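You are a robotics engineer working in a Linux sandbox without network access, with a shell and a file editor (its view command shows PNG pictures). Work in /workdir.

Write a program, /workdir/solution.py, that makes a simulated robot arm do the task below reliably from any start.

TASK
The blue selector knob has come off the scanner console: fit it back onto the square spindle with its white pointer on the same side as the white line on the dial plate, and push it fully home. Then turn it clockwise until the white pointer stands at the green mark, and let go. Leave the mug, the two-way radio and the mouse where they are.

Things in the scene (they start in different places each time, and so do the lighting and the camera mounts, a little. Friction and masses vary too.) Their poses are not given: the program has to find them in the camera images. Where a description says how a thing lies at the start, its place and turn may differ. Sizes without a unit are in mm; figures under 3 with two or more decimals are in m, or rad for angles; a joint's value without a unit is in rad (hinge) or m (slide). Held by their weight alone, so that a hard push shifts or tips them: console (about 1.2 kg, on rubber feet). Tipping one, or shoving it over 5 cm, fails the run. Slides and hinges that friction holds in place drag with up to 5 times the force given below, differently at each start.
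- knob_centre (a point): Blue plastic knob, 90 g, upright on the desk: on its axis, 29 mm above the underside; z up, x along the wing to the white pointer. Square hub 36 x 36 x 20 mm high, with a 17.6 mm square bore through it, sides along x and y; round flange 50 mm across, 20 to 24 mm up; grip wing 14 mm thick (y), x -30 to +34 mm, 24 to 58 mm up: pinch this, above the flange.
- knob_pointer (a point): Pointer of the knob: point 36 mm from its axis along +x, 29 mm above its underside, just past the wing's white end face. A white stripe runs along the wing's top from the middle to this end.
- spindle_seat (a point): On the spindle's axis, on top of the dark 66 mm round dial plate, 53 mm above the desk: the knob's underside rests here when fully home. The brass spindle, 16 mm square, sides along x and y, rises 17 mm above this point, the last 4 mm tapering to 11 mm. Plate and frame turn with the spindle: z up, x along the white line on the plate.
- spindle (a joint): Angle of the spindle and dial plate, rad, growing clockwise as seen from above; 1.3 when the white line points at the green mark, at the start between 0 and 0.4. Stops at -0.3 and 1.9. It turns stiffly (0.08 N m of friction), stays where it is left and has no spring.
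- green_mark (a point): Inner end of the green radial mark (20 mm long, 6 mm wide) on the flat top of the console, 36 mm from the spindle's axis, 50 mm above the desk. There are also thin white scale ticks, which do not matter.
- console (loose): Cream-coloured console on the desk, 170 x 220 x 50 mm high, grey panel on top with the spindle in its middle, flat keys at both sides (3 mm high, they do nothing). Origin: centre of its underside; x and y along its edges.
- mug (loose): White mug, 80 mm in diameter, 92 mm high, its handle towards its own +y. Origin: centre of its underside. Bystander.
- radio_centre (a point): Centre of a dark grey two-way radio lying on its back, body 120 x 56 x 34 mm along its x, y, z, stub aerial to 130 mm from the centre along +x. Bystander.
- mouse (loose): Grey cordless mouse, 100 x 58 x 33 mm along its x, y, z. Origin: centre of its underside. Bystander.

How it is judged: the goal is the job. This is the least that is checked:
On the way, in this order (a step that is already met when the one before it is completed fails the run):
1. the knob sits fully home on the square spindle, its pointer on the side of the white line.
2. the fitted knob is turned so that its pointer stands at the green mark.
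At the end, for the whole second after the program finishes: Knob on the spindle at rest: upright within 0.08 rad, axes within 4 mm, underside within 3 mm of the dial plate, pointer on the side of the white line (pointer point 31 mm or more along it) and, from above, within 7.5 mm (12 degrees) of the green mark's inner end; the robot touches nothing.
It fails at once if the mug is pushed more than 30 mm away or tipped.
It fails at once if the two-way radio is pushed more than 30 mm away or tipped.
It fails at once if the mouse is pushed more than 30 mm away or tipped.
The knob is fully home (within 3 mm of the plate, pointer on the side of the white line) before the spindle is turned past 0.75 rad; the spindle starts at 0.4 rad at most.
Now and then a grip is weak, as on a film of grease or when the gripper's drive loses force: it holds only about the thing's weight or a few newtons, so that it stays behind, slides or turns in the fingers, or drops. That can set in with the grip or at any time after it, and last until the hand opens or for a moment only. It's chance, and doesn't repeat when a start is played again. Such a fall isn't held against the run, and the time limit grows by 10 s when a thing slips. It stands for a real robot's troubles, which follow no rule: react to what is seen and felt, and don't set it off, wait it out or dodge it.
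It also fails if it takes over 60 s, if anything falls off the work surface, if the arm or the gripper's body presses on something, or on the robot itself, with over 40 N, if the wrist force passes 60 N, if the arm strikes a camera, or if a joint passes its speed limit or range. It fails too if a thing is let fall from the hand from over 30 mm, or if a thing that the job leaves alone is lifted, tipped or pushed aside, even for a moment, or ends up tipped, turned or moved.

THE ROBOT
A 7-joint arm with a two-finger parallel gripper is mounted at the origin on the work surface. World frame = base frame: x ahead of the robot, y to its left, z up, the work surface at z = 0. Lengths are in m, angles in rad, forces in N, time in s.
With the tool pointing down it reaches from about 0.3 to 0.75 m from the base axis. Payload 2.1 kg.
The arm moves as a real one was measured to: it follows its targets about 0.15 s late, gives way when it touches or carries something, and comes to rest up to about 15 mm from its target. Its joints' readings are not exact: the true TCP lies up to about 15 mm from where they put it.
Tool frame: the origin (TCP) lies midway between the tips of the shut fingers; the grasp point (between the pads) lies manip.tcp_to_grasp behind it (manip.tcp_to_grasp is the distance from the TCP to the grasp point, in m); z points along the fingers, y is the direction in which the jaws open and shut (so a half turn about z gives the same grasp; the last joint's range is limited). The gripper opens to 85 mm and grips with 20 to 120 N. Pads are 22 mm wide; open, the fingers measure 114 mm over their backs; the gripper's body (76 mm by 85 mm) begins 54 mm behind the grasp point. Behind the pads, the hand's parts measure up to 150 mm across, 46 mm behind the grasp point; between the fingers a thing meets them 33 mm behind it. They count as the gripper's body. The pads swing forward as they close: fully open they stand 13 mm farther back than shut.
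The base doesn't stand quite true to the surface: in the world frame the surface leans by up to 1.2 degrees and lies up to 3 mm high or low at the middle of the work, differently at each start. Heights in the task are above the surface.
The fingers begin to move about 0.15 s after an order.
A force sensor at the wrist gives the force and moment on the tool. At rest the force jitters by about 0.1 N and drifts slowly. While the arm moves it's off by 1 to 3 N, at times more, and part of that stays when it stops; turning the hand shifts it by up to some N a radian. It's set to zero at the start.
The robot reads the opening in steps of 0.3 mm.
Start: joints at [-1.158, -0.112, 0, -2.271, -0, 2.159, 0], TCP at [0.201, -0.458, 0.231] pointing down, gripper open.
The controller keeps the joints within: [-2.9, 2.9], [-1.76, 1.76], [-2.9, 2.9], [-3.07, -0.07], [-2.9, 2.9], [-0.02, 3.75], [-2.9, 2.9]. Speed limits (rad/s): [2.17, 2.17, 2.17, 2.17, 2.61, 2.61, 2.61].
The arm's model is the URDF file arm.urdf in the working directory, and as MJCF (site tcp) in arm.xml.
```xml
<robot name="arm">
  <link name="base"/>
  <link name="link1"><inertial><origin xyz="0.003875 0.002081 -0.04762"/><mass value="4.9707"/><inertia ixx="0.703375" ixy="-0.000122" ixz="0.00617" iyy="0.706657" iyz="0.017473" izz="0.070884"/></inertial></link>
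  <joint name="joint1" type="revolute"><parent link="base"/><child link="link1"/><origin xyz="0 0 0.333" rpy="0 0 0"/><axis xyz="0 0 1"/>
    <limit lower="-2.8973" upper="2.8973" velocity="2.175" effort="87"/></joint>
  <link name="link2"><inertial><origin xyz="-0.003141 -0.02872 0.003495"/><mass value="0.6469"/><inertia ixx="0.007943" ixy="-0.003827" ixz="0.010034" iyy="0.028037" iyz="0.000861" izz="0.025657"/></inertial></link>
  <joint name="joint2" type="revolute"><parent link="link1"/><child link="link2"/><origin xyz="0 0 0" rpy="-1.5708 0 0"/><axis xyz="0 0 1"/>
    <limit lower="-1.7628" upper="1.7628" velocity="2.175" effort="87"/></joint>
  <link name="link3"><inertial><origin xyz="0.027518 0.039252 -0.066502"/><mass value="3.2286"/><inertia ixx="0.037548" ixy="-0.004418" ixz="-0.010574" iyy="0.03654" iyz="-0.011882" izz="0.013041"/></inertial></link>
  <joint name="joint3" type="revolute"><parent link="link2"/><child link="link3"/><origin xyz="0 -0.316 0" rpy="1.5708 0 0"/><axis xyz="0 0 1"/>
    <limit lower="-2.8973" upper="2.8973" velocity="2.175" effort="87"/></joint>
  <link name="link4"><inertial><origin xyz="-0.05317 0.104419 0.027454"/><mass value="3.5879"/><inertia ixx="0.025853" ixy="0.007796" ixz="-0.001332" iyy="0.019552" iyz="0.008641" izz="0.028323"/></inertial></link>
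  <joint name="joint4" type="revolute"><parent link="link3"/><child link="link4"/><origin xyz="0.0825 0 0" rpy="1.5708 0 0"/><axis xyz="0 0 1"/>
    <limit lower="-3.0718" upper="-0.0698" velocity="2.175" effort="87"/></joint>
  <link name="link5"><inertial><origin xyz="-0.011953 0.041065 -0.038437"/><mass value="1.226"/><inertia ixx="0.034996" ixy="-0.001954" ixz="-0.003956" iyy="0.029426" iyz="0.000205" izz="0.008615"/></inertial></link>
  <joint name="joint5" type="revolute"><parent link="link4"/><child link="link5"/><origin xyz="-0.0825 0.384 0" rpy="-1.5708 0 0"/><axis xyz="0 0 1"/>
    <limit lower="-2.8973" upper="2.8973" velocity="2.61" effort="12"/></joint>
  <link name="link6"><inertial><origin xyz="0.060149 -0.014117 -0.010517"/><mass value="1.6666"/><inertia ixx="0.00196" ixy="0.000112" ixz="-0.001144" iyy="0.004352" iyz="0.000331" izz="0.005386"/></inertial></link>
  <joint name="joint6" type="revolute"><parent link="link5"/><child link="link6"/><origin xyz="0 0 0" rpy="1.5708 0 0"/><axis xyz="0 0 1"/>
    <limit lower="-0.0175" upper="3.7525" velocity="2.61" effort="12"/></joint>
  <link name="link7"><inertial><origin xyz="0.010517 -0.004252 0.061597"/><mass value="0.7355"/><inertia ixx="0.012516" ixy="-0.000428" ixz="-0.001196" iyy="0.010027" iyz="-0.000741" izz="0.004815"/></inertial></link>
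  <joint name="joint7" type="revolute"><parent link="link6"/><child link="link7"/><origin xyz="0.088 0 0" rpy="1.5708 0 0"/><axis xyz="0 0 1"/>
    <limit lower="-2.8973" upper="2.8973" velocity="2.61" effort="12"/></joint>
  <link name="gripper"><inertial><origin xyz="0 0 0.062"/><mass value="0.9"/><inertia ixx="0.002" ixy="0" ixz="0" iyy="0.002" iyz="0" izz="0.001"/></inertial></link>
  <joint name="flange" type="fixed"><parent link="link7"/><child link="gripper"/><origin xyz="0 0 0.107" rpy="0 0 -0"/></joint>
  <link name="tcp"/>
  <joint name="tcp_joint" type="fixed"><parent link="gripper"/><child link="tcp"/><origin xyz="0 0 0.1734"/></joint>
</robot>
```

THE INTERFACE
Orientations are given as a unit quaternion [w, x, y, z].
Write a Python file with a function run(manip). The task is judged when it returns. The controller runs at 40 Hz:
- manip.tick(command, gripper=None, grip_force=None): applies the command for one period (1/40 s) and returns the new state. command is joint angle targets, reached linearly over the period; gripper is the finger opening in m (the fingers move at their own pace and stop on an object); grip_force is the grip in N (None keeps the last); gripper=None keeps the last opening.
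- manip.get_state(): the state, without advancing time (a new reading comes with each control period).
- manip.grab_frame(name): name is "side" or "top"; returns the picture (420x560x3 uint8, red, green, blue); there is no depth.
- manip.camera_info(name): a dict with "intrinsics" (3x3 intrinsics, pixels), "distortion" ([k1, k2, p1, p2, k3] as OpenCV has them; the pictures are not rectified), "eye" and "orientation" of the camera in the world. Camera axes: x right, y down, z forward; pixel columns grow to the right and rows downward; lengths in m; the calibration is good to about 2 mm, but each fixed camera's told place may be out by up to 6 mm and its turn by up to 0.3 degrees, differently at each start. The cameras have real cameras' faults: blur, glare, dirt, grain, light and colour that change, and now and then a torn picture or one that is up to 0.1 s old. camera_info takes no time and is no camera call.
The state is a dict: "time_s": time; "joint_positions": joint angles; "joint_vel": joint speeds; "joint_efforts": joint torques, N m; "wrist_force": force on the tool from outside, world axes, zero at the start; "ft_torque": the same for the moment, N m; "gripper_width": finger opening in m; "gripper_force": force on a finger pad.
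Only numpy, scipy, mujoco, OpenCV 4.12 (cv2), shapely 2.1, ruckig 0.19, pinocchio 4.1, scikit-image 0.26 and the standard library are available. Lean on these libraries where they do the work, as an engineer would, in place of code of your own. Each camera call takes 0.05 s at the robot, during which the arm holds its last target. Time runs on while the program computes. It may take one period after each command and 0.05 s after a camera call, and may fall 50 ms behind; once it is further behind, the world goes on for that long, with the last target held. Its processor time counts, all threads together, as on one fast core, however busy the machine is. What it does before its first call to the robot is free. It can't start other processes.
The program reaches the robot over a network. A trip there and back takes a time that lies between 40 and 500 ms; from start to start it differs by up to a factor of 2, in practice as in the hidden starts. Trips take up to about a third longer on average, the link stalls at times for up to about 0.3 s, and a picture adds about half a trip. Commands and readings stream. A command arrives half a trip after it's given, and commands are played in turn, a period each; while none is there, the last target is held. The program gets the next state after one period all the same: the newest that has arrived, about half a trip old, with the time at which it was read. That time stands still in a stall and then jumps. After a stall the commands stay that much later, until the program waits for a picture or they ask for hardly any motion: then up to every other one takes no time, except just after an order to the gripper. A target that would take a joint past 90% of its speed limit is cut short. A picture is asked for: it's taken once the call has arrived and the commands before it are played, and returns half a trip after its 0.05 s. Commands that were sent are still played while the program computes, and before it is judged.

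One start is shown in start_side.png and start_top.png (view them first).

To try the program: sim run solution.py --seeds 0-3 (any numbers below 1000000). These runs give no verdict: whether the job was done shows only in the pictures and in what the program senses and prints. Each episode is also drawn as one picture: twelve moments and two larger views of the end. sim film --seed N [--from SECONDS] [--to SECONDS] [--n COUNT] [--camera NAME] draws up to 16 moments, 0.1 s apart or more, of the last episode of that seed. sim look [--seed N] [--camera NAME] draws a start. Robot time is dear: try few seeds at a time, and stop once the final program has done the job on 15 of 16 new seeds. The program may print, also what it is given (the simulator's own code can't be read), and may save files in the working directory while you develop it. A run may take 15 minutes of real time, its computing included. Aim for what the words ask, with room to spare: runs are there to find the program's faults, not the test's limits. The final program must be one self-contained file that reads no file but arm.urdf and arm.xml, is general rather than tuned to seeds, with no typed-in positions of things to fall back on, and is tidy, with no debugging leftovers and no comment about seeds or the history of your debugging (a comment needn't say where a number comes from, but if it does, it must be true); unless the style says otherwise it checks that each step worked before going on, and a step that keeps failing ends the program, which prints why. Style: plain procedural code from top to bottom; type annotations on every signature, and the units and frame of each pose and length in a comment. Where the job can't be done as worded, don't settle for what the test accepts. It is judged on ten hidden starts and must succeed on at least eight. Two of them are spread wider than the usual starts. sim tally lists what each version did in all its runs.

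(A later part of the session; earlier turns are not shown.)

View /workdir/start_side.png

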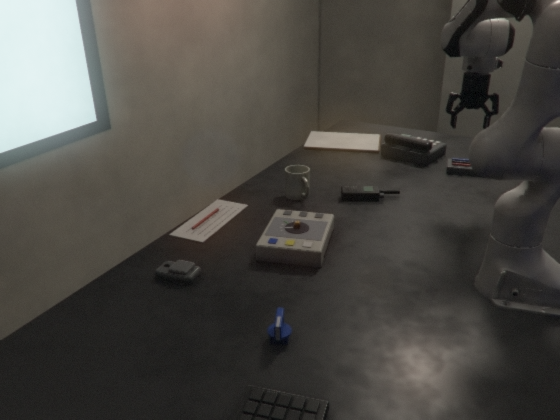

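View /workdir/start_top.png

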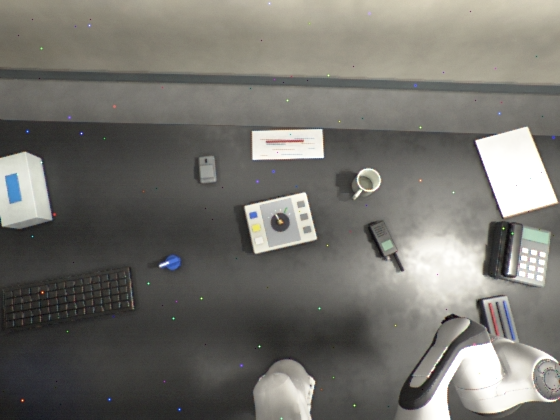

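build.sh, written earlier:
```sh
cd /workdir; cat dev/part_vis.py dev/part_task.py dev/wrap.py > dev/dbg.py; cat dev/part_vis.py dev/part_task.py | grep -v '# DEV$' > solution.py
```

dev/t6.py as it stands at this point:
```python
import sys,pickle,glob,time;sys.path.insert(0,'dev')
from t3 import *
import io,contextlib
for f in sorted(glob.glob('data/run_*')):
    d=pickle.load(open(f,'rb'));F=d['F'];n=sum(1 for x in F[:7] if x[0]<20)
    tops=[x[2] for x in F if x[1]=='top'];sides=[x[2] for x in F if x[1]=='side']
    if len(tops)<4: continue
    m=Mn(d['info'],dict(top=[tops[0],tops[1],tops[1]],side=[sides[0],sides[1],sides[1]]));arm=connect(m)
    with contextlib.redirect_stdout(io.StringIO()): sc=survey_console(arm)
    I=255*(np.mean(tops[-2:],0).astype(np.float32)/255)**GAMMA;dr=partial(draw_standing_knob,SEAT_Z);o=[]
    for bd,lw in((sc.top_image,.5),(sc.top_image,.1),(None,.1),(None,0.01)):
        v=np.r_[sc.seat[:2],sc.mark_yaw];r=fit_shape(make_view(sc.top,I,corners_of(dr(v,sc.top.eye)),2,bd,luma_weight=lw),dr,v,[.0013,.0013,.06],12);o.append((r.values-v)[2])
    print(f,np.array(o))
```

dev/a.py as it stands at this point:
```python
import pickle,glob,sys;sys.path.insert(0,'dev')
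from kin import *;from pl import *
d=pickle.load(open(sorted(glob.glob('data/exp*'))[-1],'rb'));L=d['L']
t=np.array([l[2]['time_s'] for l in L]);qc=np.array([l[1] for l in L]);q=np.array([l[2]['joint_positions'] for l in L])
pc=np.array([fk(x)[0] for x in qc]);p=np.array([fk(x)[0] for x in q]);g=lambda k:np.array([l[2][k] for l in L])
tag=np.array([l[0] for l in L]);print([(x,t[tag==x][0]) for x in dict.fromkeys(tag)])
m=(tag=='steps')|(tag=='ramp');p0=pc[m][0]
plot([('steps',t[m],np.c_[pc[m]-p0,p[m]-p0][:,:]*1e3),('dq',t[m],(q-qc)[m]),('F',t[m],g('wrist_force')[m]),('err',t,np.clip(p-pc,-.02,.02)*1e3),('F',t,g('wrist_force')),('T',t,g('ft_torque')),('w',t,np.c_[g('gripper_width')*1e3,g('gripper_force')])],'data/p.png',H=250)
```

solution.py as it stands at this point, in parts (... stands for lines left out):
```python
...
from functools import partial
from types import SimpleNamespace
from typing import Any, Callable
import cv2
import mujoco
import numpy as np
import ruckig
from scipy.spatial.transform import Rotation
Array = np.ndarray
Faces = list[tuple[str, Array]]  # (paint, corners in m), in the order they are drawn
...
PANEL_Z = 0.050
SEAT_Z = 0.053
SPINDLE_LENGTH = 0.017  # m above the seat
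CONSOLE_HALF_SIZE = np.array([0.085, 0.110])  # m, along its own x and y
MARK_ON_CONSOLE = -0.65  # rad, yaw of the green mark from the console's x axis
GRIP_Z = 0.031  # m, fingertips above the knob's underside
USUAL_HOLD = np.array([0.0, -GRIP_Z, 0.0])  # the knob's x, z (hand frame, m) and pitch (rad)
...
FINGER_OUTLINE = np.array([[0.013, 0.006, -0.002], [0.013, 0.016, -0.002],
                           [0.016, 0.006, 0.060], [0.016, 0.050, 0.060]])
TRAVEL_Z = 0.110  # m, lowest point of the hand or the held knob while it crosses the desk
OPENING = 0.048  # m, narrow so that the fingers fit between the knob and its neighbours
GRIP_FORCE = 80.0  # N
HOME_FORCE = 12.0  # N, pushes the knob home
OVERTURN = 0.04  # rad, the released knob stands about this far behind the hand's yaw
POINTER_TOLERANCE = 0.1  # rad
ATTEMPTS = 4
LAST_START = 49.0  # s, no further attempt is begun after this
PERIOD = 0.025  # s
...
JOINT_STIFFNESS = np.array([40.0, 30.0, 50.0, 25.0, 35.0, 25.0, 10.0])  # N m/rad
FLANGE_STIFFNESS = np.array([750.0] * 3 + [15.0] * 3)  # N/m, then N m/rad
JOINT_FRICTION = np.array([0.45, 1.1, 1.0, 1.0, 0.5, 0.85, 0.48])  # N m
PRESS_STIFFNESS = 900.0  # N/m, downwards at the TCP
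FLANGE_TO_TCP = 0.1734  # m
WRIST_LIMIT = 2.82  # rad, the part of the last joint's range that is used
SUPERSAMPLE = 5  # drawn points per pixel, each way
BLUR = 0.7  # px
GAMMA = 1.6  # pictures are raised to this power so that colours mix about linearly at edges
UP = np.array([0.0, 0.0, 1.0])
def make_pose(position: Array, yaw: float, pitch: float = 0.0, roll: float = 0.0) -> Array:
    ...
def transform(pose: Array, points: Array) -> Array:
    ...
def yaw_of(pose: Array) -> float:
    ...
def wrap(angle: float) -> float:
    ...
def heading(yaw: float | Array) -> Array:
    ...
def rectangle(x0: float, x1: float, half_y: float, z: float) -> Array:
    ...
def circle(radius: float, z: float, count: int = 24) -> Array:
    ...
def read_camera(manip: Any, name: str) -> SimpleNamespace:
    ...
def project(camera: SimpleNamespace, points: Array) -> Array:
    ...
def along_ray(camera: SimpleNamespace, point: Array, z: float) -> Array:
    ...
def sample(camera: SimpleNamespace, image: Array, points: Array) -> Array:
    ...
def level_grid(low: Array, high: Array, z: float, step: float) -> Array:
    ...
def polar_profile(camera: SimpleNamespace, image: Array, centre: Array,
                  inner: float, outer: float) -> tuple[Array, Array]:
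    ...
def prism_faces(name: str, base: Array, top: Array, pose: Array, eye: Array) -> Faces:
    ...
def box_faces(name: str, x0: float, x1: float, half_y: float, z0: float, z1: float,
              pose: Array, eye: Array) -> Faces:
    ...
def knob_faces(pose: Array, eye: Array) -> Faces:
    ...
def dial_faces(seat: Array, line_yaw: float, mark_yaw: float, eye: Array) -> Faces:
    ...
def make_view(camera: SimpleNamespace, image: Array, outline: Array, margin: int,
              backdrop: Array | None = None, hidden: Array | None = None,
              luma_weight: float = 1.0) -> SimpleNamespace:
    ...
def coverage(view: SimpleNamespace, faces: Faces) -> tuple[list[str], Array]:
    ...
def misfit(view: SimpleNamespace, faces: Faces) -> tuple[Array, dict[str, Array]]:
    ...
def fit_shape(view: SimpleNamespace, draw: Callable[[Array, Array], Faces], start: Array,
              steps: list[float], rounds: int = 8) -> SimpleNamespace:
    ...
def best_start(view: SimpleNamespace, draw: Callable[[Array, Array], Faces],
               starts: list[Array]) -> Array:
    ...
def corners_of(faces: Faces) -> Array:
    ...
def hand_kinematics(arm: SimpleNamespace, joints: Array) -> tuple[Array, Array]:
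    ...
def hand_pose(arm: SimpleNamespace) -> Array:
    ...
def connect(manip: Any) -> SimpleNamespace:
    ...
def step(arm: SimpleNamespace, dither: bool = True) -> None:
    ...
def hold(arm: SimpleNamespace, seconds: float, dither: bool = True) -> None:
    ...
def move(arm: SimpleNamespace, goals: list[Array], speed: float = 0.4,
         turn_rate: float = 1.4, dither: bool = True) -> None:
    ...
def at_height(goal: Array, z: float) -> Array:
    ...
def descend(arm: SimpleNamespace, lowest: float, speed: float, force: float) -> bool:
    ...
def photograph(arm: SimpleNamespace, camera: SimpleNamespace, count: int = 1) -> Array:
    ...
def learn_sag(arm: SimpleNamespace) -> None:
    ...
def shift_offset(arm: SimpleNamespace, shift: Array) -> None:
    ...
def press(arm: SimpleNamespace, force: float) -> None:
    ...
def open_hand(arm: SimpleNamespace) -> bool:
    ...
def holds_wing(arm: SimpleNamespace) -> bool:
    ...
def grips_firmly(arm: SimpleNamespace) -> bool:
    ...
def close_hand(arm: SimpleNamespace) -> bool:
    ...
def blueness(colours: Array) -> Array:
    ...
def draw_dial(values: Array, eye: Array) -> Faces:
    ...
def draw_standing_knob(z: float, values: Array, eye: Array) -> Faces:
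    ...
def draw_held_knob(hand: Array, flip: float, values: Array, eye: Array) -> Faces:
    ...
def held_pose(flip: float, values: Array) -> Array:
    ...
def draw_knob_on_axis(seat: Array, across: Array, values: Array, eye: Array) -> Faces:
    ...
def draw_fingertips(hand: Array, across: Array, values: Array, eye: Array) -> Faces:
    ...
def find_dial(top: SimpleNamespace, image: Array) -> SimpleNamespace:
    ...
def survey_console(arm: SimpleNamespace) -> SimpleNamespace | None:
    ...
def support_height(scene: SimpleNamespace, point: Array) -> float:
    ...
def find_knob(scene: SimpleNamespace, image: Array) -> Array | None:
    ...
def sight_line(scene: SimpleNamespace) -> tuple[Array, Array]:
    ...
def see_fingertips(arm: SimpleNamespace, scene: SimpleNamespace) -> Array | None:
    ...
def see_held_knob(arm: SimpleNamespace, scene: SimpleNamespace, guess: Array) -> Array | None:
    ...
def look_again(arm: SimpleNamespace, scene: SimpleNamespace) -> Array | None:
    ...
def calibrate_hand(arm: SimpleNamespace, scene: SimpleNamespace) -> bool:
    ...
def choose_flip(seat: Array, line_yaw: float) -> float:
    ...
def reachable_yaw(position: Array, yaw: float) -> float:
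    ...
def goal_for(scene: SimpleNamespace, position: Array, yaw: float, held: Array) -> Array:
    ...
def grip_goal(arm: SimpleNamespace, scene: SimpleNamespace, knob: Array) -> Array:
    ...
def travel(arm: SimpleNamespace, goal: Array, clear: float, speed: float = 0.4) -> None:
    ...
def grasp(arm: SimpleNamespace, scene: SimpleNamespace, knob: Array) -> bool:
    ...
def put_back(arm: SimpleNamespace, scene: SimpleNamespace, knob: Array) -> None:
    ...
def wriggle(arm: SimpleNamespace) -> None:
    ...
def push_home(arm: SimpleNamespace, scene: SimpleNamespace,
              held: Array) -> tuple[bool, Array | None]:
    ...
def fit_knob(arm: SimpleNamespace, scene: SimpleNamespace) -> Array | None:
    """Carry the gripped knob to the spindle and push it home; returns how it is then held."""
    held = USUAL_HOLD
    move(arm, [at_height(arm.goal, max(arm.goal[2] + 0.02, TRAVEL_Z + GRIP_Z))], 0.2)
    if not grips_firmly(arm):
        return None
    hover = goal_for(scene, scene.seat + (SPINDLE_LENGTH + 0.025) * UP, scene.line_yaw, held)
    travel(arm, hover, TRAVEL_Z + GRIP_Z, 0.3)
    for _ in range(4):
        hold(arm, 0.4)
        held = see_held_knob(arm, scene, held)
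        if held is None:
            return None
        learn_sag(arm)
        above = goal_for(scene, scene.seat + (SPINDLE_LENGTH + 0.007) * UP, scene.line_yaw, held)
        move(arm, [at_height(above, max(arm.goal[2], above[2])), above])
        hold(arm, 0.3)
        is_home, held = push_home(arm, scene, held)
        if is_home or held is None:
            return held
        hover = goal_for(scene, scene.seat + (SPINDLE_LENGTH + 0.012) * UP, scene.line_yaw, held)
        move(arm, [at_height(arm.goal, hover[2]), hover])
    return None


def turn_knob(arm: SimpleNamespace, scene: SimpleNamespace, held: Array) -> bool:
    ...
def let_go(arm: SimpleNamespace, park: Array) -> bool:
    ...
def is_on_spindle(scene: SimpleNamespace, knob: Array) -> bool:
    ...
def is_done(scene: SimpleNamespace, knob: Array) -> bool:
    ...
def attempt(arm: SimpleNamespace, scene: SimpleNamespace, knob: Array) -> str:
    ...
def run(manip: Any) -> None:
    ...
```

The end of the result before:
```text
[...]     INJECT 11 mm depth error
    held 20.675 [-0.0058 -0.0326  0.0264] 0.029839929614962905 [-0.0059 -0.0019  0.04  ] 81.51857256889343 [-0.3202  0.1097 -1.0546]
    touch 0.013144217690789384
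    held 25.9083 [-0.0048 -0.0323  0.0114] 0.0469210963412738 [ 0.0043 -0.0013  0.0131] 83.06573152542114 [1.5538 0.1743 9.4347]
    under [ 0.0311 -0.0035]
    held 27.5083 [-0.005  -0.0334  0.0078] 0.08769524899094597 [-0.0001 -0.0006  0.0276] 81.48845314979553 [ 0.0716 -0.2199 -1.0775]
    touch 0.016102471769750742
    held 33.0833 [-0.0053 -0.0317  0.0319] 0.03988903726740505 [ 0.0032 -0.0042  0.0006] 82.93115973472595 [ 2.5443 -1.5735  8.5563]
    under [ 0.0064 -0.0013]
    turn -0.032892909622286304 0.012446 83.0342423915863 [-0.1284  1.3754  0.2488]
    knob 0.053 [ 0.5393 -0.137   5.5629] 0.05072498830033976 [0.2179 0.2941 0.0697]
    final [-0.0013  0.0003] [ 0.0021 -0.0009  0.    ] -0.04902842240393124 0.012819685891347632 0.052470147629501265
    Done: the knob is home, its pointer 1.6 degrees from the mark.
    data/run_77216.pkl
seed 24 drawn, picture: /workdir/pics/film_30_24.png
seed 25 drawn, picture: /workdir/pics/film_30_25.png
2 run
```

```bash
cd /workdir; python3 - <<'E'
s=open('dev/part_task.py').read()
def R(a,b):
    global s
    assert s.count(a)==1,(a,s.count(a));s=s.replace(a,b)
R('''    for _ in range(4):
        hold(arm, 0.4)''','''    for depth in (0.0, 0.0, -0.005, 0.005):  # m along the line of sight, the least sure direction
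        hold(arm, 0.4)''')
R('''        above = goal_for(scene, scene.seat + (SPINDLE_LENGTH + 0.007) * UP, scene.line_yaw, held)
''','''        aim = scene.seat + (SPINDLE_LENGTH + 0.007) * UP + depth * sight_line(scene)[0]
        above = goal_for(scene, aim, scene.line_yaw, held)
''')
open('dev/part_task.py','w').write(s)
E
sh dev/build.sh
cat > dev/t9.py <<'E'
import pickle,glob,numpy as np,cv2
o=[]
for f in sorted(glob.glob('data/run_*')):
    T=[x[2] for x in pickle.load(open(f,'rb'))['F'] if x[1]=='top']
    if len(T)<4 or f[9:14]=='18892x': continue
    a,b=[cv2.GaussianBlur(np.mean(t,(0,3)).astype(np.float32),(0,0),.7)[110:300,130:440] for t in(T[:2],T[-2:])];b*=a.mean()/b.mean()
    o.append(np.dstack([a,b,b]))
o=o[:20];o+=[o[0]*0]*(-len(o)%5);cv2.imwrite('data/p.png',np.clip(cv2.resize(np.vstack([np.hstack(o[i:i+5]) for i in range(0,len(o),5)]),None,fx=1.25,fy=1.25),0,255))
E
python3 dev/t9.py; cat solution.py; awk 'length>100' solution.py; python3 -m pyflakes solution.py
```

View /workdir/data/p.png

```text
"""Fit the blue selector knob onto the console's spindle and turn it to the green mark.

Units: m, rad, N and s unless a comment says otherwise. Frames:
  world  the robot's base frame as the side camera sees it; everything is planned in it
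  top    the base frame as the top camera sees it, shifted to match the world at the dial
  arm    the base frame as the joint readings give it; world = arm + arm.offset
  hand   origin at the TCP, x along the pads, z up when the fingers point down
  knob   origin at the centre of its underside, x towards the pointer, z up
  dial   origin at the spindle seat, z up
A pose is a 4x4 matrix. A yaw is counter-clockwise from world +x, seen from above.
"""
from functools import partial
from types import SimpleNamespace
from typing import Any, Callable

import cv2
import mujoco
import numpy as np
import ruckig
from scipy.spatial.transform import Rotation

Array = np.ndarray
Faces = list[tuple[str, Array]]  # (paint, corners in m), in the order they are drawn

# Heights in m above the desk.
PANEL_Z = 0.050
SEAT_Z = 0.053
SPINDLE_LENGTH = 0.017  # m above the seat
CONSOLE_HALF_SIZE = np.array([0.085, 0.110])  # m, along its own x and y
MARK_ON_CONSOLE = -0.65  # rad, yaw of the green mark from the console's x axis

GRIP_Z = 0.031  # m, fingertips above the knob's underside
USUAL_HOLD = np.array([0.0, -GRIP_Z, 0.0])  # the knob's x, z (hand frame, m) and pitch (rad)
# Corners (hand frame, m) that enclose half of one finger as it grips the wing.
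FINGER_OUTLINE = np.array([[0.013, 0.006, -0.002], [0.013, 0.016, -0.002],
                           [0.016, 0.006, 0.060], [0.016, 0.050, 0.060]])
TRAVEL_Z = 0.110  # m, lowest point of the hand or the held knob while it crosses the desk
OPENING = 0.048  # m, narrow so that the fingers fit between the knob and its neighbours
GRIP_FORCE = 80.0  # N
HOME_FORCE = 12.0  # N, pushes the knob home
OVERTURN = 0.04  # rad, the released knob stands about this far behind the hand's yaw
POINTER_TOLERANCE = 0.1  # rad
ATTEMPTS = 4
LAST_START = 49.0  # s, no further attempt is begun after this

PERIOD = 0.025  # s
# The arm behaves like springs in the joints and at the flange, with dry friction in the joints.
JOINT_STIFFNESS = np.array([40.0, 30.0, 50.0, 25.0, 35.0, 25.0, 10.0])  # N m/rad
FLANGE_STIFFNESS = np.array([750.0] * 3 + [15.0] * 3)  # N/m, then N m/rad
JOINT_FRICTION = np.array([0.45, 1.1, 1.0, 1.0, 0.5, 0.85, 0.48])  # N m
PRESS_STIFFNESS = 900.0  # N/m, downwards at the TCP
FLANGE_TO_TCP = 0.1734  # m
WRIST_LIMIT = 2.82  # rad, the part of the last joint's range that is used

SUPERSAMPLE = 5  # drawn points per pixel, each way
BLUR = 0.7  # px
GAMMA = 1.6  # pictures are raised to this power so that colours mix about linearly at edges
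UP = np.array([0.0, 0.0, 1.0])


# ---------------------------------------------------------------- geometry

def make_pose(position: Array, yaw: float, pitch: float = 0.0, roll: float = 0.0) -> Array:
    """Pose at position (m), turned about z, then its own y, then its own x (rad)."""
    pose = np.eye(4)
    pose[:3, :3] = Rotation.from_euler("ZYX", [yaw, pitch, roll]).as_matrix()
    pose[:3, 3] = position
    return pose


def transform(pose: Array, points: Array) -> Array:
    """Points (m) from the pose's own frame into the frame the pose is given in."""
    return points @ pose[:3, :3].T + pose[:3, 3]


def yaw_of(pose: Array) -> float:
    """Direction (rad) of the pose's x axis, seen from above."""
    return float(np.arctan2(pose[1, 0], pose[0, 0]))


def wrap(angle: float) -> float:
    """The same angle (rad) between -pi and pi."""
    return (angle + np.pi) % (2 * np.pi) - np.pi


def heading(yaw: float | Array) -> Array:
    """Level unit vector(s) at the given yaw (rad)."""
    return np.stack([np.cos(yaw), np.sin(yaw), np.zeros_like(yaw)], axis=-1)


def rectangle(x0: float, x1: float, half_y: float, z: float) -> Array:
    """Corners (m) of a level rectangle, counter-clockwise."""
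    return np.array([[x0, -half_y, z], [x1, -half_y, z], [x1, half_y, z], [x0, half_y, z]])


def circle(radius: float, z: float, count: int = 24) -> Array:
    """Points (m) on a level circle, counter-clockwise."""
    return radius * heading(np.arange(count) * 2 * np.pi / count) + z * UP


# ---------------------------------------------------------------- cameras

def read_camera(manip: Any, name: str) -> SimpleNamespace:
    """Calibration of a camera: intrinsics in px, eye in m, axes as a rotation matrix."""
    info = manip.camera_info(name)
    return SimpleNamespace(
        name=name,
        intrinsics=np.array(info["intrinsics"], float),
        distortion=np.array(info["distortion"], float),
        eye=np.array(info["eye"], float),
        axes=Rotation.from_quat(np.roll(info["orientation"], -1)).as_matrix())


def project(camera: SimpleNamespace, points: Array) -> Array:
    """Pixels (column, row) of world points (m)."""
    local = (points - camera.eye) @ camera.axes
    x, y = local[..., 0] / local[..., 2], local[..., 1] / local[..., 2]
    k1, k2, p1, p2, k3 = camera.distortion
    r2 = x * x + y * y
    radial = 1 + r2 * (k1 + r2 * (k2 + r2 * k3))
    bent = np.stack([x * radial + 2 * p1 * x * y + p2 * (r2 + 2 * x * x),
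                     y * radial + 2 * p2 * x * y + p1 * (r2 + 2 * y * y)], axis=-1)
    return bent * np.diag(camera.intrinsics)[:2] + camera.intrinsics[:2, 2]


def along_ray(camera: SimpleNamespace, point: Array, z: float) -> Array:
    """The world point (m) at height z (m) that the camera sees in the same pixel as point."""
    ray = point - camera.eye
    return camera.eye + ray * (z - camera.eye[2]) / ray[2]


def sample(camera: SimpleNamespace, image: Array, points: Array) -> Array:
    """Colours that the image shows at a 2-D array of world points (m)."""
    pixels = project(camera, points).astype(np.float32)
    return cv2.remap(image, pixels, None, cv2.INTER_LINEAR, borderMode=cv2.BORDER_REPLICATE)


def level_grid(low: Array, high: Array, z: float, step: float) -> Array:
    """World points (m) at height z, spaced by step between the corners low and high (x, y)."""
    x, y = np.meshgrid(np.arange(low[0], high[0], step), np.arange(low[1], high[1], step),
                       indexing="ij")
    return np.stack([x, y, np.full_like(x, z)], axis=-1)


def polar_profile(camera: SimpleNamespace, image: Array, centre: Array,
                  inner: float, outer: float) -> tuple[Array, Array]:
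    """Yaws (rad) round centre (world, m), and mean colours between two radii (m) at each."""
    yaws = np.radians(np.arange(-180, 180))
    points = centre + heading(yaws)[:, None] * np.linspace(inner, outer, 12)[:, None]
    return yaws, sample(camera, image, points).mean(axis=1)


# ---------------------------------------------------------------- shapes

def prism_faces(name: str, base: Array, top: Array, pose: Array, eye: Array) -> Faces:
    """The faces of a convex prism that are seen from eye (world, m).

    base and top are its outlines (m) in the frame given by pose, counter-clockwise.
    """
    base, top = transform(pose, base), transform(pose, top)
    count = len(base)
    after = np.roll(np.arange(count), -1)
    sides = np.stack([base, base[after], top[after], top], axis=1)
    seen = np.sum(np.cross(base[after] - base, top - base) * (eye - base), axis=1) > 0
    faces = [(f"{name} {i * 4 // count}", sides[i]) for i in np.flatnonzero(seen)]
    if pose[:3, 2] @ (eye - top[0]) > 0:
        faces.append((f"{name} top", top))
    if pose[:3, 2] @ (eye - base[0]) < 0:
        faces.append((f"{name} base", base))
    return faces


def box_faces(name: str, x0: float, x1: float, half_y: float, z0: float, z1: float,
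              pose: Array, eye: Array) -> Faces:
    """The seen faces of a box whose extents (m) are in the frame given by pose."""
    return prism_faces(name, rectangle(x0, x1, half_y, z0), rectangle(x0, x1, half_y, z1),
                       pose, eye)


def knob_faces(pose: Array, eye: Array) -> Faces:
    """The knob at pose (world) as seen from eye (world, m); sizes in m, knob frame."""
    local_eye = transform(np.linalg.inv(pose), eye)
    hub = box_faces("blue hub", -0.018, 0.018, 0.018, 0.0, 0.020, pose, eye)
    flange = prism_faces("blue flange", circle(0.025, 0.020), circle(0.025, 0.024), pose, eye)
    wing = box_faces("blue wing", -0.030, 0.034, 0.007, 0.024, 0.058, pose, eye)
    end = [("white end", corners) for _, corners in
           box_faces("end", 0.034, 0.0355, 0.005, 0.025, 0.058, pose, eye)]
    wing = wing + end if local_eye[0] > 0.034 else end + wing
    if local_eye[2] > 0.058:
        wing.append(("white stripe", transform(pose, rectangle(0.002, 0.035, 0.004, 0.0585))))
    return hub + flange + wing if local_eye[2] > 0.022 else wing + flange + hub


def dial_faces(seat: Array, line_yaw: float, mark_yaw: float, eye: Array) -> Faces:
    """Mark, plate, line and spindle round seat (world, m); sizes in m, dial frame."""
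    pose = make_pose(seat, line_yaw)
    drop = PANEL_Z - SEAT_Z
    faces = [("mark", transform(make_pose(seat, mark_yaw), rectangle(0.036, 0.056, 0.003, drop)))]
    faces += [("plate", corners) for _, corners in
              prism_faces("plate", circle(0.033, drop, 32), circle(0.033, 0.0, 32), pose, eye)]
    faces.append(("line", transform(pose, rectangle(0.010, 0.032, 0.002, 0.0))))
    faces += box_faces("shaft", -0.008, 0.008, 0.008, 0.0, 0.013, pose, eye)
    return faces + prism_faces("taper", rectangle(-0.008, 0.008, 0.008, 0.013),
                               rectangle(-0.0055, 0.0055, 0.0055, SPINDLE_LENGTH), pose, eye)


# ---------------------------------------------------------------- fitting shapes to pictures

def make_view(camera: SimpleNamespace, image: Array, outline: Array, margin: int,
              backdrop: Array | None = None, hidden: Array | None = None,
              luma_weight: float = 1.0) -> SimpleNamespace:
    """The pixels to fit: those within margin (px) of the hull of outline (world, m).

    backdrop is a picture without the shape in it; the hull of hidden (world, m) is left out.
    """
    pixels = project(camera, outline)
    corner = np.floor(pixels.min(axis=0)).astype(int) - margin - 3
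    size = np.ceil(pixels.max(axis=0)).astype(int) + margin + 4 - corner
    mask = np.zeros(size[::-1], np.uint8)
    cv2.fillConvexPoly(mask, cv2.convexHull(np.round(pixels - corner).astype(np.int32)), 1)
    mask = cv2.dilate(mask, cv2.getStructuringElement(cv2.MORPH_ELLIPSE, (2 * margin + 1,) * 2))
    if hidden is not None:
        hull = cv2.convexHull(np.round(project(camera, hidden) - corner).astype(np.int32))
        cv2.fillConvexPoly(mask, hull, 0)
    rows, columns = np.nonzero(mask)
    where = (np.clip(rows + corner[1], 0, image.shape[0] - 1),
             np.clip(columns + corner[0], 0, image.shape[1] - 1))
    # Brightness, blueness and greenness.
    mix = np.array([[luma_weight / 3] * 3, [-0.5, -0.5, 1.0], [-0.7, 0.7, 0.0]]).T
    return SimpleNamespace(
        camera=camera, corner=corner, size=size, mask=mask > 0, colours=image[where] @ mix,
        backdrop=None if backdrop is None else backdrop[where] @ mix,
        weights=np.ones(len(rows)))


def coverage(view: SimpleNamespace, faces: Faces) -> tuple[list[str], Array]:
    """The paints, and the share that the background and each paint have of each pixel."""
    paints = list(dict.fromkeys(paint for paint, _ in faces))
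    canvas = np.zeros(view.size[::-1] * SUPERSAMPLE, np.uint8)
    pixels = project(view.camera, np.concatenate([corners for _, corners in faces]))
    points = np.round(((pixels - view.corner + 0.5) * SUPERSAMPLE - 0.5) * 16).astype(np.int32)
    start = 0
    for paint, corners in faces:
        cv2.fillConvexPoly(canvas, points[start:start + len(corners)],
                           paints.index(paint) + 1, shift=4)
        start += len(corners)
    shares = []
    for index in range(len(paints) + 1):
        share = cv2.resize(cv2.compare(canvas, index, cv2.CMP_EQ), tuple(view.size),
                           interpolation=cv2.INTER_AREA).astype(np.float32) / 255
        shares.append(cv2.GaussianBlur(share, (5, 5), BLUR)[view.mask])
    return paints, np.array(shares, float).T


def misfit(view: SimpleNamespace, faces: Faces) -> tuple[Array, dict[str, Array]]:
    """Picture minus drawing for each pixel, and the colours of the paints that fit best."""
    paints, shares = coverage(view, faces)
    errors, colours = [], []
    for channel in range(3):
        terms = shares
        if view.backdrop is not None:
            terms = np.column_stack([shares, shares[:, 0] * view.backdrop[:, channel]])
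        weighted = terms.T * view.weights
        colour = np.linalg.solve(weighted @ terms + 0.01 * np.eye(terms.shape[1]),
                                 weighted @ view.colours[:, channel])
        errors.append(view.colours[:, channel] - terms @ colour)
        colours.append(colour[:len(paints) + 1])
    return np.array(errors).T, dict(zip(["background"] + paints, np.array(colours).T))


def fit_shape(view: SimpleNamespace, draw: Callable[[Array, Array], Faces], start: Array,
              steps: list[float], rounds: int = 8) -> SimpleNamespace:
    """Adjust the values that draw(values, eye) takes until its faces match the view.

    steps gives, in each value's own unit, a change that moves the drawing by about 0.4 px.
    The result has the values, the paints' colours and the unexplained share of the variance.
    """
    values, eye = np.array(start, float), view.camera.eye
    view.weights[:] = 1.0
    for _ in range(rounds):
        lengths = np.linalg.norm(misfit(view, draw(values, eye))[0], axis=1)
        view.weights = 1 / (1 + (lengths / (3 * np.median(lengths) + 1e-6)) ** 2)
        root = np.sqrt(view.weights)[:, None]
        pairs = np.array([[(root * misfit(view, draw(values + sign * step, eye))[0]).ravel()
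                           for sign in (1, -1)] for step in np.diag(steps)])
        slopes = (pairs[:, 0] - pairs[:, 1]).T / 2
        change = -np.linalg.lstsq(slopes, pairs.mean(axis=(0, 1)), rcond=1e-3)[0]
        values += np.clip(1.3 * change, -3, 3) * steps
        if np.abs(change).max() < 0.06:
            break
    errors, colours = misfit(view, draw(values, eye))
    return SimpleNamespace(values=values, colours=colours,
                           unexplained=np.sum(errors ** 2) / np.sum(np.var(view.colours, axis=0))
                           / len(errors))


def best_start(view: SimpleNamespace, draw: Callable[[Array, Array], Faces],
               starts: list[Array]) -> Array:
    """Of the given values for draw, those whose faces match the view best."""
    costs = [np.linalg.norm(misfit(view, draw(start, view.camera.eye))[0], axis=1).sum()
             for start in starts]
    return starts[int(np.argmin(costs))]


def corners_of(faces: Faces) -> Array:
    """All corners (m) of the faces."""
    return np.concatenate([corners for _, corners in faces])
< truncated lines 308-638 >
...n (-0.02, 0.02) for z in (-0.012, 0.012)])
        view = make_view(scene.side, image, tip + area, 0, scene.side_image)
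        fit = fit_shape(view, draw, values, [0.001, 0.001])
        values = fit.values
    tip = hand[:3, 3] + values[0] * across + values[1] * UP
    inside = tip + np.array([[0.006 * UP - 0.004 * across, 0.006 * UP + 0.004 * across]])
    shade = (sample(scene.side, image, inside).mean()
             / sample(scene.side, scene.side_image, inside).mean())
    return tip if shade < 0.55 and fit.unexplained < 0.7 else None


def see_held_knob(arm: SimpleNamespace, scene: SimpleNamespace, guess: Array) -> Array | None:
    """x, z (hand frame, m) and pitch (rad) of the held knob, from a side picture."""
    eye = scene.side.eye
    for _ in range(2):
        image = photograph(arm, scene.side)
        if not holds_wing(arm):
            return None
        hand = hand_pose(arm)
        draw = partial(draw_held_knob, hand, scene.flip)
        near = np.sign(hand[:3, 1] @ (eye - hand[:3, 3]))
        finger = transform(hand, np.concatenate([FINGER_OUTLINE * [side, near, 1]
                                                 for side in (-1, 1)]))
        view = make_view(scene.side, image, corners_of(draw(guess, eye)), 9, scene.side_image,
                         finger, luma_weight=0.1)
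        values = best_start(view, draw, [guess + [x, z, 0.0]
                                         for x in np.arange(-0.015, 0.016, 0.005)
                                         for z in np.arange(-0.020, 0.016, 0.005)])
        for _ in range(2):
            view = make_view(scene.side, image, corners_of(draw(values, eye)), 2,
                             scene.side_image, finger, luma_weight=0.3)
            fit = fit_shape(view, draw, values, [0.001, 0.001, 0.04])
            values = fit.values
        if fit.unexplained < 0.35 and abs(values[2]) < 0.5:
            return values
    return None


def look_again(arm: SimpleNamespace, scene: SimpleNamespace) -> Array | None:
    """Pose (world) of the knob, with the arm out of the way; None if it is not seen upright."""
    knob = find_knob(scene, photograph(arm, scene.top, 2))
    if knob is None or np.linalg.norm(knob[:3, 3] - scene.seat) > 0.012:
        return knob
    # It is over the spindle: the side camera tells how far down.
    image, eye = photograph(arm, scene.side, 2), scene.side.eye
    draw = partial(draw_knob_on_axis, scene.seat, sight_line(scene)[1])
    starts = [np.array([0.0, z, yaw_of(knob)]) for z in np.linspace(0, SPINDLE_LENGTH, 4)]
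    view = make_view(scene.side, image, corners_of(draw(starts[1], eye)), 6, scene.side_image,
                     luma_weight=0.1)
    values = best_start(view, draw, starts)
    view = make_view(scene.side, image, corners_of(draw(values, eye)), 2, scene.side_image,
                     luma_weight=0.3)
    fit = fit_shape(view, draw, values, [0.001, 0.001, 0.03])
    if fit.unexplained > 0.35:
        return None
    return make_pose(knob[:3, 3] + fit.values[1] * UP, (yaw_of(knob) + 2 * fit.values[2]) / 3)


# ---------------------------------------------------------------- the steps of the job

def calibrate_hand(arm: SimpleNamespace, scene: SimpleNamespace) -> bool:
    """Find arm.offset: the side camera gives a ray to the fingertips, a touch their height."""
    across = sight_line(scene)[1]
    spot = scene.seat + 0.058 * across  # on the panel, clear of the plate
    goal = np.append(spot, [reachable_yaw(spot, scene.line_yaw - scene.flip), 0.0])
    arm.opening = 0.0
    move(arm, [at_height(goal, TRAVEL_Z + 0.015), at_height(goal, PANEL_Z + 0.028)])
    hold(arm, 0.4)
    tip = see_fingertips(arm, scene)
    if tip is None:
        return False
    learn_sag(arm)
    believed = hand_pose(arm)[:3, 3]
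    move(arm, [arm.goal - np.append(across * (across @ (tip - believed)), [0.0, 0.0])])
    if not descend(arm, PANEL_Z - 0.03, 0.02, 5.0):
        return False
    hold(arm, 0.15, dither=False)
    height = PANEL_Z + believed[2] - hand_pose(arm)[2, 3]
    shift = along_ray(scene.side, tip, height) - believed
    if np.linalg.norm(shift) > 0.04:
        return False
    shift_offset(arm, shift)
    move(arm, [at_height(arm.goal, PANEL_Z + 0.02)])
    return True


def choose_flip(seat: Array, line_yaw: float) -> float:
    """Turn (0 or pi, rad) of the knob in the hand that leaves the wrist most room at the dial."""
    midway = line_yaw - 0.55 - np.arctan2(seat[1], seat[0])
    return 0.0 if abs(wrap(midway)) < np.pi / 2 else np.pi


def reachable_yaw(position: Array, yaw: float) -> float:
    """The hand's yaw (rad) nearest to yaw that the wrist can take at position (world, m).

    Where the two differ, the closing jaws turn the knob into line.
    """
    bearing = np.arctan2(position[1], position[0])
    return bearing + np.clip(wrap(yaw - bearing), -WRIST_LIMIT, WRIST_LIMIT)


def goal_for(scene: SimpleNamespace, position: Array, yaw: float, held: Array) -> Array:
    """The goal that puts the held knob upright at position (world, m) and yaw (rad)."""
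    yaw = reachable_yaw(position, yaw - scene.flip)
    pitch = -held[2] if abs(held[2]) > 0.1 else 0.0  # less fits within the bore's play
    reach = transform(make_pose(np.zeros(3), yaw, pitch), np.array([held[0], 0.0, held[1]]))
    return np.append(position - reach, [yaw, pitch])


def grip_goal(arm: SimpleNamespace, scene: SimpleNamespace, knob: Array) -> Array:
    """The goal for gripping the knob at the given pose (world), however far from the dial.

    The arm's own share of arm.offset was measured at the dial and swings round with the arm.
    """
    own = arm.offset - scene.gap
    swing = np.arctan2(knob[1, 3], knob[0, 3]) - np.arctan2(scene.seat[1], scene.seat[0])
    drift = transform(make_pose(np.zeros(3), swing), own) - own
    return goal_for(scene, knob[:3, 3] - drift, yaw_of(knob), USUAL_HOLD)


def travel(arm: SimpleNamespace, goal: Array, clear: float, speed: float = 0.4) -> None:
    """Go up to TCP height clear (world, m), across at up to speed (m/s), and down to goal."""
    move(arm, [at_height(arm.goal, max(clear, arm.goal[2])), at_height(goal, clear), goal], speed)


def grasp(arm: SimpleNamespace, scene: SimpleNamespace, knob: Array) -> bool:
    """Pinch the wing of the knob that stands at the given pose (world)."""
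    goal = grip_goal(arm, scene, knob)
    arm.opening = OPENING
    travel(arm, at_height(goal, knob[2, 3] + 0.072), max(TRAVEL_Z, knob[2, 3] + 0.08))
    hold(arm, 0.2)
    for aside in (0.0, 0.012, -0.012):  # m, along the jaws, should a finger land on something
        beside = goal + np.append(aside * heading(goal[3] + np.pi / 2), [0.0, 0.0])
        move(arm, [at_height(arm.goal, knob[2, 3] + 0.072), at_height(beside, knob[2, 3] + 0.072)])
        if not descend(arm, goal[2], 0.04, 0.0):
            return close_hand(arm)
        if hand_pose(arm)[2, 3] < goal[2] + 0.010:  # on the flange
            arm.goal[2] += 0.006
            return close_hand(arm)
    return False


def put_back(arm: SimpleNamespace, scene: SimpleNamespace, knob: Array) -> None:
    """Stand the held knob down at the pose (world) that it was taken from."""
    goal = grip_goal(arm, scene, knob)
    travel(arm, at_height(goal, goal[2] + 0.03), TRAVEL_Z + GRIP_Z, 0.3)
    hold(arm, 0.2)
    descend(arm, goal[2] - 0.012, 0.03, 0.0)


def wriggle(arm: SimpleNamespace) -> None:
    """Circle (5 mm) and twist (0.12 rad) a little, until the spindle's taper finds the bore."""
    centre, height = arm.goal.copy(), hand_pose(arm)[2, 3]
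    for phase in np.arange(0, 1, PERIOD / 1.4):
        size, angle = np.sqrt(np.sin(np.pi * phase)), 4 * np.pi * phase
        arm.goal = centre + size * np.array(
            [0.005 * np.cos(angle), 0.005 * np.sin(angle), 0.0, 0.12 * np.sin(angle / 2), 0.0])
        step(arm)
        if hand_pose(arm)[2, 3] < height - 0.004:
            centre[:2] = hand_pose(arm)[:2, 3]
            break
    move(arm, [centre])


def push_home(arm: SimpleNamespace, scene: SimpleNamespace,
              held: Array) -> tuple[bool, Array | None]:
    """Push the held knob down; returns whether it is seen to be home, and how it is held.

    What the knob rests on, plate or spindle top, has a known height, which refines arm.offset.
    """
    home = goal_for(scene, scene.seat, scene.line_yaw, held)[2]
    descend(arm, home - 0.022, 0.02, 7.0)
    hold(arm, 0.3)
    if hand_pose(arm)[2, 3] > home + 0.005:
        wriggle(arm)
        descend(arm, max(home - 0.022, arm.goal[2] - 0.02), 0.02, 7.0)
    press(arm, HOME_FORCE)
    hold(arm, 0.2)
    # The knob may have slid in the fingers, but it must be near the spindle's middle height.
    midway = SEAT_Z + SPINDLE_LENGTH / 2
    held = see_held_knob(arm, scene, np.array([held[0], midway - hand_pose(arm)[2, 3], held[2]]))
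    if held is None:
        return False, None
    seen = (hand_pose(arm) @ held_pose(scene.flip, held))[:3, 3]
    # The camera looks down at a slant, so 9 mm along its line of sight is about 4.5 mm in height.
    miss = np.array(sight_line(scene)) @ (along_ray(scene.side, seen, SEAT_Z) - scene.seat)
    if abs(miss[0]) < 0.009 and abs(miss[1]) < 0.006:
        shift_offset(arm, scene.seat - seen)
        return True, held
    if seen[2] > midway:
        shift_offset(arm, along_ray(scene.side, seen, SEAT_Z + SPINDLE_LENGTH) - seen)
    return False, held


def fit_knob(arm: SimpleNamespace, scene: SimpleNamespace) -> Array | None:
    """Carry the gripped knob to the spindle and push it home; returns how it is then held."""
    held = USUAL_HOLD
    move(arm, [at_height(arm.goal, max(arm.goal[2] + 0.02, TRAVEL_Z + GRIP_Z))], 0.2)
    if not grips_firmly(arm):
        return None
    hover = goal_for(scene, scene.seat + (SPINDLE_LENGTH + 0.025) * UP, scene.line_yaw, held)
    travel(arm, hover, TRAVEL_Z + GRIP_Z, 0.3)
    for depth in (0.0, 0.0, -0.005, 0.005):  # m along the line of sight, the least sure direction
        hold(arm, 0.4)
        held = see_held_knob(arm, scene, held)
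        if held is None:
            return None
        learn_sag(arm)
        aim = scene.seat + (SPINDLE_LENGTH + 0.007) * UP + depth * sight_line(scene)[0]
        above = goal_for(scene, aim, scene.line_yaw, held)
        move(arm, [at_height(above, max(arm.goal[2], above[2])), above])
        hold(arm, 0.3)
        is_home, held = push_home(arm, scene, held)
        if is_home or held is None:
            return held
        hover = goal_for(scene, scene.seat + (SPINDLE_LENGTH + 0.012) * UP, scene.line_yaw, held)
        move(arm, [at_height(arm.goal, hover[2]), hover])
    return None


def turn_knob(arm: SimpleNamespace, scene: SimpleNamespace, held: Array) -> bool:
    """Turn the seated knob to the mark, pressing it lightly; False if it cannot be gripped."""
    if not grips_firmly(arm):
        press(arm, 0.0)
        if not close_hand(arm):
            return False
    goal = goal_for(scene, scene.seat - HOME_FORCE / 2 / PRESS_STIFFNESS * UP,
                    scene.mark_yaw - OVERTURN, np.append(held[:2], -arm.goal[4]))
    move(arm, [goal], turn_rate=0.8, dither=False)
    hold(arm, arm.delay + 0.2, dither=False)
    goal[3] += np.clip(wrap(goal[3] - yaw_of(hand_pose(arm))), -0.1, 0.1)
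    move(arm, [goal], dither=False)
    hold(arm, 0.2, dither=False)
    return True


def let_go(arm: SimpleNamespace, park: Array) -> bool:
    """Open the hand and withdraw to the goal park; False if the fingers do not open."""
    press(arm, 0.0)
    hold(arm, 0.1, dither=False)
    if not open_hand(arm):
        return False
    move(arm, [at_height(arm.goal, max(arm.goal[2], 0.16)), park])
    hold(arm, 0.2, dither=False)
    return True


def is_on_spindle(scene: SimpleNamespace, knob: Array) -> bool:
    """Whether the knob (world pose) is over the spindle, pointing where the line can be."""
    offset = knob[:3, 3] - scene.seat
    return (np.linalg.norm(offset[:2]) < 0.007 and offset[2] < 0.012
            and -0.7 < wrap(yaw_of(knob) - scene.mark_yaw) < scene.line_yaw - scene.mark_yaw + 0.3)


def is_done(scene: SimpleNamespace, knob: Array) -> bool:
    """Whether the knob (world pose) is fully home with its pointer at the mark."""
    return (is_on_spindle(scene, knob) and knob[2, 3] < SEAT_Z + 0.0025
            and abs(wrap(yaw_of(knob) - scene.mark_yaw)) < POINTER_TOLERANCE)


def attempt(arm: SimpleNamespace, scene: SimpleNamespace, knob: Array) -> str:
    """Grip, fit and turn the knob that is at the given pose (world); returns how far it got."""
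    if not grasp(arm, scene, knob):
        return "the wing could not be gripped firmly"
    if is_on_spindle(scene, knob):
        is_home, held = push_home(arm, scene, USUAL_HOLD)
        if not is_home:
            return "the knob would not go fully home"
    else:
        held = fit_knob(arm, scene)
        if held is None and not holds_wing(arm):
            return "the knob slipped out of the fingers"
        if held is None:
            put_back(arm, scene, knob)
            return "the grip was weak or the knob would not go onto the spindle"
    if not turn_knob(arm, scene, held):
        return "the fitted knob could not be gripped firmly"
    return "the knob was turned, but is not home with its pointer at the mark"


def run(manip: Any) -> None:
    """Do the job, and print how it ended."""
    arm = connect(manip)
    park = arm.goal.copy()  # the arm starts out of both cameras' way
    scene = survey_console(arm) or survey_console(arm)
    if scene is None:
        print("Stopped: the console's dial was not found in the pictures.")
        return
    knob = find_knob(scene, scene.top_image)
    if knob is None:
        knob = look_again(arm, scene)
    if knob is None:
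        print("Stopped: the knob was not found in the pictures.")
        return
    shift_offset(arm, scene.gap)  # a first guess: the top camera judges level positions better
    if not (calibrate_hand(arm, scene) or calibrate_hand(arm, scene)):
        print("Stopped: the fingertips could not be located on the console.")
        return
    for number in range(1, ATTEMPTS + 1):
        outcome = attempt(arm, scene, knob)
        if not let_go(arm, park):
            print("Stopped: the fingers do not open.")
            return
        knob = look_again(arm, scene)
        if knob is None:
            knob = look_again(arm, scene)
        if knob is not None and is_done(scene, knob):
            error = np.degrees(abs(wrap(yaw_of(knob) - scene.mark_yaw)))
            print(f"Done: the knob is home, its pointer {error:.1f} degrees from the mark.")
            return
        print(f"Attempt {number}: {outcome}.")
        if knob is None:
            print("Stopped: the knob is not seen standing upright.")
            return
        if arm.state["time_s"] > LAST_START:
            break
    print("Stopped: out of attempts or time.")
[ WARN:0@0.577] global loadsave.cpp:1063 imwrite_ Unsupported depth image for selected encoder is fallbacked to CV_8U.
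```

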